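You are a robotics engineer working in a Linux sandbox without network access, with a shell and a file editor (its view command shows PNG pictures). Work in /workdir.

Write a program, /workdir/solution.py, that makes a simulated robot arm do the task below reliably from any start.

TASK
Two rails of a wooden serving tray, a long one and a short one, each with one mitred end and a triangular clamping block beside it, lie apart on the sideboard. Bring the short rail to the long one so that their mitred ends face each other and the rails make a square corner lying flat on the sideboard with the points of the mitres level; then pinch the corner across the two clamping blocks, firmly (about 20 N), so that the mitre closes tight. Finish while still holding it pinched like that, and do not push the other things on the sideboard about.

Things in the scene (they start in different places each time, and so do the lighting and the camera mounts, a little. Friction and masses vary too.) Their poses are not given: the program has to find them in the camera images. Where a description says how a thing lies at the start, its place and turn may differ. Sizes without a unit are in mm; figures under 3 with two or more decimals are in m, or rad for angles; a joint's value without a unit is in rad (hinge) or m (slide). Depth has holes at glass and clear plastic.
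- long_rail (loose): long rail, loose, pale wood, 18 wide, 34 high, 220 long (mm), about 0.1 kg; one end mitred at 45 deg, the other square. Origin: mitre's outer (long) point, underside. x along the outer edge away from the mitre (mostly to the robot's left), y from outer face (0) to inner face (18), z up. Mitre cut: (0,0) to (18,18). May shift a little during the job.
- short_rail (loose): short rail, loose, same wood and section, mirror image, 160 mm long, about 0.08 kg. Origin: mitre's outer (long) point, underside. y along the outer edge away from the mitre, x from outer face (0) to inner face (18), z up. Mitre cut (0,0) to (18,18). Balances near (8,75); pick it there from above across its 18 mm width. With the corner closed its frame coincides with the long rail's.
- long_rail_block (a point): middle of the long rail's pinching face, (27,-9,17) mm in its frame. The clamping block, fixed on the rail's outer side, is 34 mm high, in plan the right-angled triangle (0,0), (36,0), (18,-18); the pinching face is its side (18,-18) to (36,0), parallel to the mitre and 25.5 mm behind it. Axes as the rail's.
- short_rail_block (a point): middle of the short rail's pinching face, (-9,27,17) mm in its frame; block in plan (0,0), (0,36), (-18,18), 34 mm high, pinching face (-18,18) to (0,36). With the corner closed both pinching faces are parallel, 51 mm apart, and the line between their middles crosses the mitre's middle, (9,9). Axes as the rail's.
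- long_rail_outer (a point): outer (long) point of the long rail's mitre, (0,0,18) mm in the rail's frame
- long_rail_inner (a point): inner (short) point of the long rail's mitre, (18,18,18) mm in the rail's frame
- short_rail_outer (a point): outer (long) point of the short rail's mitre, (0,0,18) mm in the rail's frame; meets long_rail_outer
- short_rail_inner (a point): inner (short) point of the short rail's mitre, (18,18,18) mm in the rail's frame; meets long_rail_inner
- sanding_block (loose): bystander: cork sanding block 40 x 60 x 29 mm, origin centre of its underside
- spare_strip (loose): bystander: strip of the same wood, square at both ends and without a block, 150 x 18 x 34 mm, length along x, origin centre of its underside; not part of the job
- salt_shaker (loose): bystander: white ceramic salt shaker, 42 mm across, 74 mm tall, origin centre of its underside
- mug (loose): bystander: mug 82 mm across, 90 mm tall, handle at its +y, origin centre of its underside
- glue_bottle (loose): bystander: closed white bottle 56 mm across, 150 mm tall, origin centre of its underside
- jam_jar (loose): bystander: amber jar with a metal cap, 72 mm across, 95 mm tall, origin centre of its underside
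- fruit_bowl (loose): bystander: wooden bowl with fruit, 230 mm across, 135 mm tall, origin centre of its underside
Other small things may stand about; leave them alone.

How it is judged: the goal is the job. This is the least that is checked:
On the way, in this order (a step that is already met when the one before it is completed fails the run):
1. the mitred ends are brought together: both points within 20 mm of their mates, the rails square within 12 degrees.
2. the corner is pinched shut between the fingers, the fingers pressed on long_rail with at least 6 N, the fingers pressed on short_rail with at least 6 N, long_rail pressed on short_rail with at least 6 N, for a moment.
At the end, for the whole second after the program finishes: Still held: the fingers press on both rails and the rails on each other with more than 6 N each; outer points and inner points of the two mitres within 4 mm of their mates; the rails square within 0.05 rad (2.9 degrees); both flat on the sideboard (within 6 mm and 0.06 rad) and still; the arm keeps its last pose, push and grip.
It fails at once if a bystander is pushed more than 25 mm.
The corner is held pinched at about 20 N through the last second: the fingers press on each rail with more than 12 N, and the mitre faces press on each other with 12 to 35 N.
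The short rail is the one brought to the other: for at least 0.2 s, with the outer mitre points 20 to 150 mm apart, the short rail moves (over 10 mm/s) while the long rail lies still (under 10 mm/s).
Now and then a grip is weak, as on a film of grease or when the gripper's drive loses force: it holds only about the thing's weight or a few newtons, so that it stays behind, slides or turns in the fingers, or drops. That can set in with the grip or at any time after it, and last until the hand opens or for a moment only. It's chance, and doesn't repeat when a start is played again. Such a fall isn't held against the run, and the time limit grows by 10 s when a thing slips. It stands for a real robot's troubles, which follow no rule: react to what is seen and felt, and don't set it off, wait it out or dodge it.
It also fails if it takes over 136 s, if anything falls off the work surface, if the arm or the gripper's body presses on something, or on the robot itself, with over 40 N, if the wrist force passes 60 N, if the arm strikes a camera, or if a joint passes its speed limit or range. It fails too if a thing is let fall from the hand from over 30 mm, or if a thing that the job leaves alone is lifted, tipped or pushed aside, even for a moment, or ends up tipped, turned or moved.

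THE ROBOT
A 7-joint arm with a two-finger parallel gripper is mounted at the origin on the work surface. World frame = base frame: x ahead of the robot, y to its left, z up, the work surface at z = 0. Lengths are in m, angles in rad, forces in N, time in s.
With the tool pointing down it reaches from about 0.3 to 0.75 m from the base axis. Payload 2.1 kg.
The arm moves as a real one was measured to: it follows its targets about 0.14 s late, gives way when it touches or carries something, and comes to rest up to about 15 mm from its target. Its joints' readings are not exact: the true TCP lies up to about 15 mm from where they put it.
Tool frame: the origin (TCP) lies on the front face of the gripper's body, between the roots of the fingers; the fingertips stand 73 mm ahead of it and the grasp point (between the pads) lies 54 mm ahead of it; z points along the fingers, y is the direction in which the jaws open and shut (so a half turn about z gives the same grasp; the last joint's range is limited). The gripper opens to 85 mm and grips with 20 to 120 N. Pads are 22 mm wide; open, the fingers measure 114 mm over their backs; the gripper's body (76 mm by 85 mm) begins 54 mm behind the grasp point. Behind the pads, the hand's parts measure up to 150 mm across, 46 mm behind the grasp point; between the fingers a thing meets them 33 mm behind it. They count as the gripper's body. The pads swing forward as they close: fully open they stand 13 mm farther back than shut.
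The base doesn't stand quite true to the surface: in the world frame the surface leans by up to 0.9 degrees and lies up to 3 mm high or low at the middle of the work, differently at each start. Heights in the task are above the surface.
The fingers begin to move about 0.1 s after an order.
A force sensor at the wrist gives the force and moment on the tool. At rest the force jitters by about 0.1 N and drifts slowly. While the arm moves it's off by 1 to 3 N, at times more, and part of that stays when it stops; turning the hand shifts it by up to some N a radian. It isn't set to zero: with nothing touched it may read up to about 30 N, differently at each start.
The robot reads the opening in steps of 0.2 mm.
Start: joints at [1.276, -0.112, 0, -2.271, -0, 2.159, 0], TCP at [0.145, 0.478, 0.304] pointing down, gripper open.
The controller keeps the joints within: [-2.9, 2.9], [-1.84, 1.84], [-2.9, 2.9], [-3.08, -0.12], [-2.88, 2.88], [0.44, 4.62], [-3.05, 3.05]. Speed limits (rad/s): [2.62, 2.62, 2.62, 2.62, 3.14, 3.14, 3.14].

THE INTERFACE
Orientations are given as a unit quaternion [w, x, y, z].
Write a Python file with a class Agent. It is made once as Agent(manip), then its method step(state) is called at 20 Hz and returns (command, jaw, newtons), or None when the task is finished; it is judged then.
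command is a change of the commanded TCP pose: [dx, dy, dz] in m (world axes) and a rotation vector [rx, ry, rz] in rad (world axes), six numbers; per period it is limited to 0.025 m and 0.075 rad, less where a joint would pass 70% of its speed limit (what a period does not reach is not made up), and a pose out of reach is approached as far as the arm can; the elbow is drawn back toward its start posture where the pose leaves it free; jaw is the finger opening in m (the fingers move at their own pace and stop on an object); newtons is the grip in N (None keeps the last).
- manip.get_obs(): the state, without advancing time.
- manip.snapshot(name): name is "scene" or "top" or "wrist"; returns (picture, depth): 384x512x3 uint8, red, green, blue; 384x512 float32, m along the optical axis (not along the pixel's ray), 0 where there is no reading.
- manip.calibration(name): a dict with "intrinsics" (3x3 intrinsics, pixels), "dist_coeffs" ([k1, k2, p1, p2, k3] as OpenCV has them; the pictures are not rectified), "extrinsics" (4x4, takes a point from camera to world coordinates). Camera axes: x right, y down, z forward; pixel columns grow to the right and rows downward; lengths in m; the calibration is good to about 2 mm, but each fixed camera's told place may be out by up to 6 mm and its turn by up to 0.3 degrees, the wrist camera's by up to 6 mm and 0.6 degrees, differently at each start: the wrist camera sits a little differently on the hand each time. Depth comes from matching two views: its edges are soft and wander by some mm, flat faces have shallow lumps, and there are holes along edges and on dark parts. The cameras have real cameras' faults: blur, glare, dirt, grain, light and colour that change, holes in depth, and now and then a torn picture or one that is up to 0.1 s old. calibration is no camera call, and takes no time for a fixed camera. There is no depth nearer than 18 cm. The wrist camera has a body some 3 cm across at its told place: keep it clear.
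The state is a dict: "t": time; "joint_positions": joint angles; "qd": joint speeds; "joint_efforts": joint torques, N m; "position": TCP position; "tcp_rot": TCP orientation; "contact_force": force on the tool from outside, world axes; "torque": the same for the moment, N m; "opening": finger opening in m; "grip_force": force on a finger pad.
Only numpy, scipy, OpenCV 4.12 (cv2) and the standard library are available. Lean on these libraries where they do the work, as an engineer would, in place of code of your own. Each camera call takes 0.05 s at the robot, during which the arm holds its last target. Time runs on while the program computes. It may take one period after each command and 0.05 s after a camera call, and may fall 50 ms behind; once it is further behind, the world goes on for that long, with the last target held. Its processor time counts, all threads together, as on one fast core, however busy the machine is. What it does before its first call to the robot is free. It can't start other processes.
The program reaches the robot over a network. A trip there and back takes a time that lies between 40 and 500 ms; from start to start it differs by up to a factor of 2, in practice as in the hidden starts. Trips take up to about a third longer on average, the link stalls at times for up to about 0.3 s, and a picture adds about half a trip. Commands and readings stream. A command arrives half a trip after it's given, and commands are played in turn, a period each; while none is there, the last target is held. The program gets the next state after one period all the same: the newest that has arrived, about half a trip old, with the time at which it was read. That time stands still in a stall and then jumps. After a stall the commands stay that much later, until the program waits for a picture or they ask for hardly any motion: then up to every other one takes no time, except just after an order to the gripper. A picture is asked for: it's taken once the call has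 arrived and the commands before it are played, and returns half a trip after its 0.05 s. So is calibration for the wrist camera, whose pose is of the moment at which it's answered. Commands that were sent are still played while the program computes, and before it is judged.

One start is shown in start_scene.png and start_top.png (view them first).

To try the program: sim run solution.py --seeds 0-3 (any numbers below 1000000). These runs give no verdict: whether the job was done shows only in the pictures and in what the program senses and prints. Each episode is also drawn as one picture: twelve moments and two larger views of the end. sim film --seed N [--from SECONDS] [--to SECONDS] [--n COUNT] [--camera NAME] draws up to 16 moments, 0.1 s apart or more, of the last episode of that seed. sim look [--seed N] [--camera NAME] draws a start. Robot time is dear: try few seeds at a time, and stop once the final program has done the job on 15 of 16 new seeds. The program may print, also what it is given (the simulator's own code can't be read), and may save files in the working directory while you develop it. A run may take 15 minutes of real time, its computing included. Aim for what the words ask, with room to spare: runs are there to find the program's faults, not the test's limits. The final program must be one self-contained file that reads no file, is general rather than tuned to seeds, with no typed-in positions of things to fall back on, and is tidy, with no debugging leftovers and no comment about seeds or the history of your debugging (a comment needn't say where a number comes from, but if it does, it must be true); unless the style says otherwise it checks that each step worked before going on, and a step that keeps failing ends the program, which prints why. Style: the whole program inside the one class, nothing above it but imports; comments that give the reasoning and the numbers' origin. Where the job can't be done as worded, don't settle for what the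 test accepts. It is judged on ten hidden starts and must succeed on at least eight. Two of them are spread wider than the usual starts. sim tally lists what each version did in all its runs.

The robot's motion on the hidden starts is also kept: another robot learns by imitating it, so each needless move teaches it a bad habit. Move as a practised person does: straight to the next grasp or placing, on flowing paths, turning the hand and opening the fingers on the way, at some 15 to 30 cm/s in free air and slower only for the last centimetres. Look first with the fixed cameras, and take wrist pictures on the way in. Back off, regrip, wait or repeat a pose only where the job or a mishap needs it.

```bash
cd /workdir; ls -la; sim --help; nproc; python3 -V
```

View /workdir/start_scene.png

View /workdir/start_top.png

```text
total 424
drwxr-xr-x  3 agent agent   4096 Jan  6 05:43 .
drwxr-xr-x 23 root  root    4096 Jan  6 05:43 ..
drwxr-xr-x  2 agent agent   4096 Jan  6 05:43 pics
-rw-r--r--  1 agent agent 247796 Jan  1  1970 start_scene.png
-rw-r--r--  1 agent agent 170655 Jan  1  1970 start_top.png
usage: sim [-h] {run,look,film,tally} ...

positional arguments:
  {run,look,film,tally}

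options:
  -h, --help            show this help message and exit
4
Python 3.13.15
```

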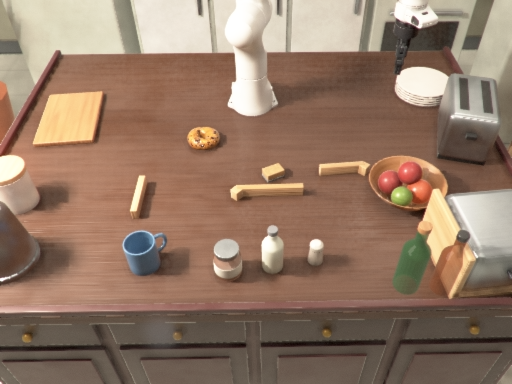

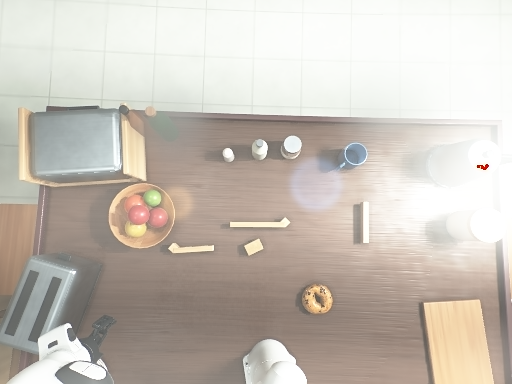

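```bash
cd /workdir; for c in run look film tally; do sim $c --help; done; ls pics; python3 -c "import numpy,scipy,cv2;print(numpy.__version__,scipy.__version__,cv2.__version__)"; python3 -c "import matplotlib"; sim tally
```

```bash
cd /workdir; for s in 1 2 3 4 5 6; do sim look --seed $s --camera top; done; sim look --seed 1 --camera wrist; sim look --seed 1; ls pics
```

```text
usage: sim run [-h] [--seeds SEEDS] [--film] program

positional arguments:
  program

options:
  -h, --help     show this help message and exit
  --seeds SEEDS
  --film
usage: sim look [-h] [--seed SEED] [--camera CAMERA]

options:
  -h, --help       show this help message and exit
  --seed SEED
  --camera CAMERA
usage: sim film [-h] [--seed SEED] [--from START] [--to STOP] [--n N]
                [--camera CAMERA]

options:
  -h, --help       show this help message and exit
  --seed SEED
  --from START
  --to STOP
  --n N
  --camera CAMERA
usage: sim tally [-h] [program]

positional arguments:
  program

options:
  -h, --help  show this help message and exit
2.3.5 1.16.1 4.12.0
no runs yet
Traceback (most recent call last):
  File "<string>", line 1, in <module>
    import matplotlib
ModuleNotFoundError: No module named 'matplotlib'
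```

```text
picture: /workdir/pics/look_1.png
picture: /workdir/pics/look_2.png
picture: /workdir/pics/look_3.png
picture: /workdir/pics/look_4.png
picture: /workdir/pics/look_5.png
picture: /workdir/pics/look_6.png
picture: /workdir/pics/look_7.png
picture: /workdir/pics/look_8.png
look_1.png
look_2.png
look_3.png
look_4.png
look_5.png
look_6.png
look_7.png
look_8.png
```

```bash
cd /workdir; python3 -c "
import cv2,numpy as np
im=[cv2.imread(f'pics/look_{i}.png') for i in range(1,9)]
print([i.shape for i in im])
im=[cv2.resize(i,(512,384)) for i in im]+[np.zeros((384,512,3),np.uint8)]
cv2.imwrite('m.png',np.vstack([np.hstack(im[i:i+3]) for i in (0,3,6)]))"
```

View /workdir/m.png

```text
[(384, 512, 3), (384, 512, 3), (384, 512, 3), (384, 512, 3), (384, 512, 3), (384, 512, 3), (384, 512, 3), (384, 512, 3)]
```

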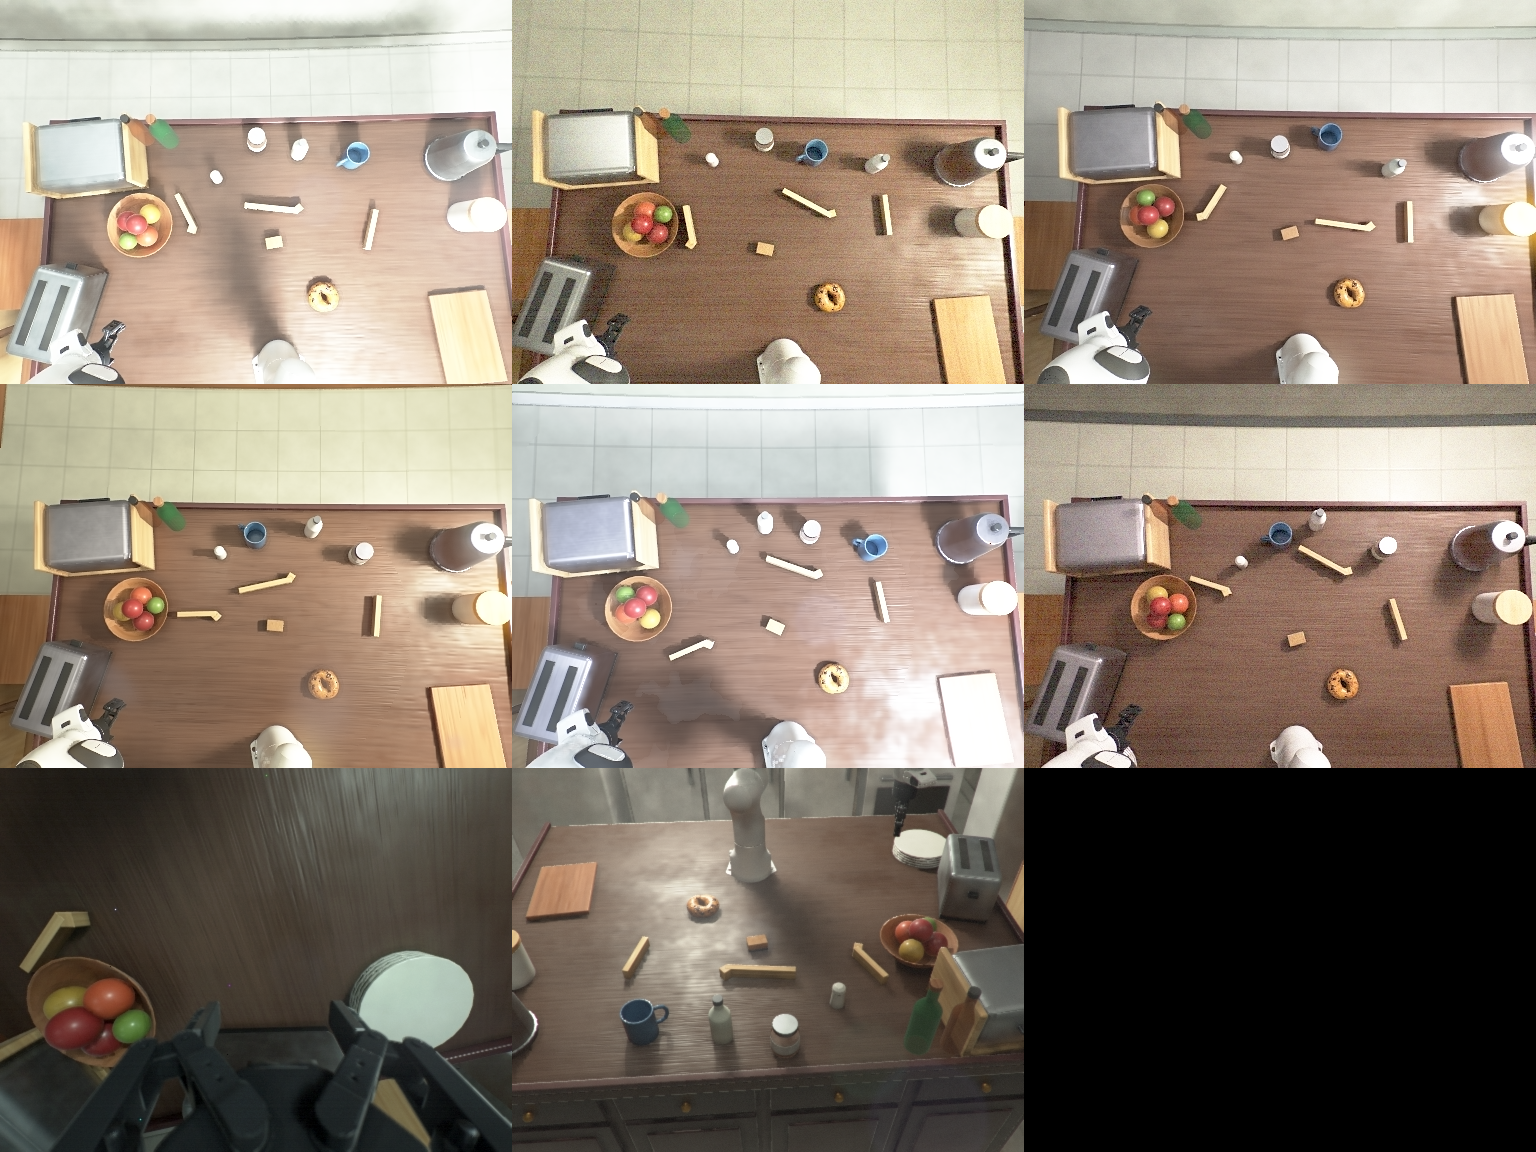

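```bash
cd /workdir; mkdir -p data; cat > probe.py <<'E'
import numpy as np, pickle, time, os
class Agent:
    def __init__(s, m):
        s.m=m
    def step(s, st):
        d={'st':st}
        for n in ('top','scene','wrist'):
            t=s.m.get_obs()['t']
            d[n]=(s.m.snapshot(n), s.m.calibration(n))
            print(n,t,s.m.get_obs()['t'])
        k=len(os.listdir('/workdir/data'))
        pickle.dump(d,open(f'/workdir/data/p_{time.time():.3f}.pkl','wb'))
        return None
E
time sim run probe.py --seeds 0-7; ls data; python3 -c "
import pickle,glob,numpy as np
np.set_printoptions(precision=4,suppress=True)
for f in sorted(glob.glob('data/p_*'))[:2]:
  d=pickle.load(open(f,'rb'));print(d['st'])
  for n in ('top','scene','wrist'):print(n,d[n][1])
"
```

```text
seed 0: ran (3.05 s)
  peaks (forces smoothed over 0.04 s; joint_speed as a share of its limit): {'wrist_N': 0.03, 'joint_speed': 0.0}
  printed:
    top 0.0 0.3417
    scene 0.3417 0.8167
    wrist 0.8167 1.6083
seed 1: ran (4.03 s)
  peaks (forces smoothed over 0.04 s; joint_speed as a share of its limit): {'wrist_N': 0.03, 'joint_speed': 0.0}
  printed:
    top 0.0 0.4833
    scene 0.4833 1.2833
    wrist 1.2833 2.5083
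seed 2: ran (3.18 s)
  peaks (forces smoothed over 0.04 s; joint_speed as a share of its limit): {'wrist_N': 0.03, 'joint_speed': 0.0}
  printed:
    top 0.0 0.3583
    scene 0.3583 0.8833
    wrist 0.8833 1.725
seed 3: ran (2.93 s)
  peaks (forces smoothed over 0.04 s; joint_speed as a share of its limit): {'wrist_N': 0.03, 'joint_speed': 0.0}
  printed:
    top 0.0 0.3167
    scene 0.3167 0.7667
    wrist 0.7667 1.4833
seed 4: ran (3.78 s)
  peaks (forces smoothed over 0.04 s; joint_speed as a share of its limit): {'wrist_N': 0.04, 'joint_speed': 0.0}
  printed:
    top 0.0 0.475
    scene 0.475 1.1
    wrist 1.1 2.275
seed 5: ran (2.96 s)
  peaks (forces smoothed over 0.04 s; joint_speed as a share of its limit): {'wrist_N': 0.03, 'joint_speed': 0.0}
  printed:
    top 0.0 0.3167
    scene 0.3167 0.7667
    wrist 0.7667 1.5167
seed 6: ran (4.13 s)
  peaks (forces smoothed over 0.04 s; joint_speed as a share of its limit): {'wrist_N': 0.03, 'joint_speed': 0.0}
  printed:
    top 0.0 0.5
    scene 0.5 1.4
    wrist 1.4 2.5833
seed 7: ran (3.3 s)
  peaks (forces smoothed over 0.04 s; joint_speed as a share of its limit): {'wrist_N': 0.05, 'joint_speed': 0.0}
  printed:
    top 0.0 0.375
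    scene 0.375 0.9417
    wrist 0.9417 1.825
8 run
p_1799214284.980.pkl
p_1799214285.147.pkl
p_1799214285.488.pkl
p_1799214286.587.pkl
p_1799214289.835.pkl
p_1799214290.190.pkl
p_1799214290.751.pkl
p_1799214292.509.pkl
{'t': 0.0, 'joint_positions': array([ 1.276 , -0.111 , -0.0011, -2.2702,  0.    ,  2.1591,  0.    ]), 'qd': array([ 0.    ,  0.0007, -0.0001, -0.0003, -0.    , -0.0004, -0.0002]), 'joint_efforts': array([  0.4778, -27.1151,   0.4739,  22.6848,   0.6605,   2.3885,
        -0.0102]), 'position': array([0.1459, 0.4784, 0.3039]), 'tcp_rot': array([-0.    ,  0.8036,  0.5951, -0.0001]), 'contact_force': array([ 7.8628, -0.0781,  0.6435]), 'torque': array([ 0.0011, -0.1071, -0.0607]), 'grip_force': 0.0, 'opening': 0.085444}
top {'intrinsics': array([[314.64,   0.  , 259.5 ],
       [  0.  , 314.64, 197.18],
       [  0.  ,   0.  ,   1.  ]]), 'dist_coeffs': array([0.0516, 0.    , 0.    , 0.    , 0.    ]), 'extrinsics': array([[ 0.0235, -0.9943,  0.1043,  0.44  ],
       [-0.9997, -0.0221,  0.0144,  0.0579],
       [-0.012 , -0.1046, -0.9944,  1.2013],
       [ 0.    ,  0.    ,  0.    ,  1.    ]])}
scene {'intrinsics': array([[482.7733,   0.    , 269.9   ],
       [  0.    , 482.7733, 203.5533],
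       [  0.    ,   0.    ,   1.    ]]), 'dist_coeffs': array([-0.0103,  0.    ,  0.    ,  0.    ,  0.    ]), 'extrinsics': array([[ 0.0497,  0.7281, -0.6837,  1.5342],
       [ 0.9988, -0.0367,  0.0335,  0.0029],
       [-0.0007, -0.6845, -0.729 ,  1.0423],
       [ 0.    ,  0.    ,  0.    ,  1.    ]])}
wrist {'intrinsics': array([[187.1035,   0.    , 264.0593],
       [  0.    , 186.7556, 196.0485],
       [  0.    ,   0.    ,   1.    ]]), 'dist_coeffs': array([0., 0., 0., 0., 0.]), 'extrinsics': array([[-0.9566,  0.2786,  0.0855,  0.1358],
       [ 0.2914,  0.9137,  0.2834,  0.4023],
       [ 0.0008,  0.296 , -0.9552,  0.3723],
       [ 0.    ,  0.    ,  0.    ,  1.    ]])}
{'t': 0.0, 'joint_positions': array([ 1.276 , -0.111 , -0.0011, -2.2702, -0.    ,  2.1591,  0.    ]), 'qd': array([ 0.0006,  0.0009,  0.001 , -0.0001,  0.0008,  0.0004, -0.0004]), 'joint_efforts': array([  0.0833, -27.1836,   0.0596,  22.694 ,   0.6558,   2.3673,
        -0.0465]), 'position': array([0.1458, 0.4785, 0.3039]), 'tcp_rot': array([-0.    ,  0.8036,  0.5952, -0.    ]), 'contact_force': array([ -0.6441,  -6.1149, -24.0143]), 'torque': array([ 0.1942,  0.3374, -0.0925]), 'grip_force': 0.0, 'opening': 0.085444}
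top {'intrinsics': array([[314.64,   0.  , 259.5 ],
       [  0.  , 314.64, 197.18],
       [  0.  ,   0.  ,   1.  ]]), 'dist_coeffs': array([0.0516, 0.    , 0.    , 0.    , 0.    ]), 'extrinsics': array([[ 0.0121, -0.9925,  0.1215,  0.4407],
       [-0.9998, -0.0139, -0.0147,  0.0665],
       [ 0.0162, -0.1213, -0.9925,  1.206 ],
       [ 0.    ,  0.    ,  0.    ,  1.    ]])}
scene {'intrinsics': array([[482.7733,   0.    , 269.9   ],
       [  0.    , 482.7733, 203.5533],
       [  0.    ,   0.    ,   1.    ]]), 'dist_coeffs': array([-0.0103,  0.    ,  0.    ,  0.    ,  0.    ]), 'extrinsics': array([[ 0.0458,  0.7174, -0.6951,  1.547 ],
       [ 0.9989, -0.037 ,  0.0276,  0.0135],
       [-0.0059, -0.6957, -0.7183,  1.0298],
       [ 0.    ,  0.    ,  0.    ,  1.    ]])}
wrist {'intrinsics': array([[187.1035,   0.    , 264.0593],
       [  0.    , 186.7556, 196.0485],
       [  0.    ,   0.    ,   1.    ]]), 'dist_coeffs': array([0., 0., 0., 0., 0.]), 'extrinsics': array([[-0.9566,  0.2786,  0.0855,  0.1358],
       [ 0.2914,  0.9137,  0.2834,  0.4023],
       [ 0.0008,  0.296 , -0.9552,  0.3723],
       [ 0.    ,  0.    ,  0.    ,  1.    ]])}

real	0m12.624s
user	0m0.025s
sys	0m0.009s
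```

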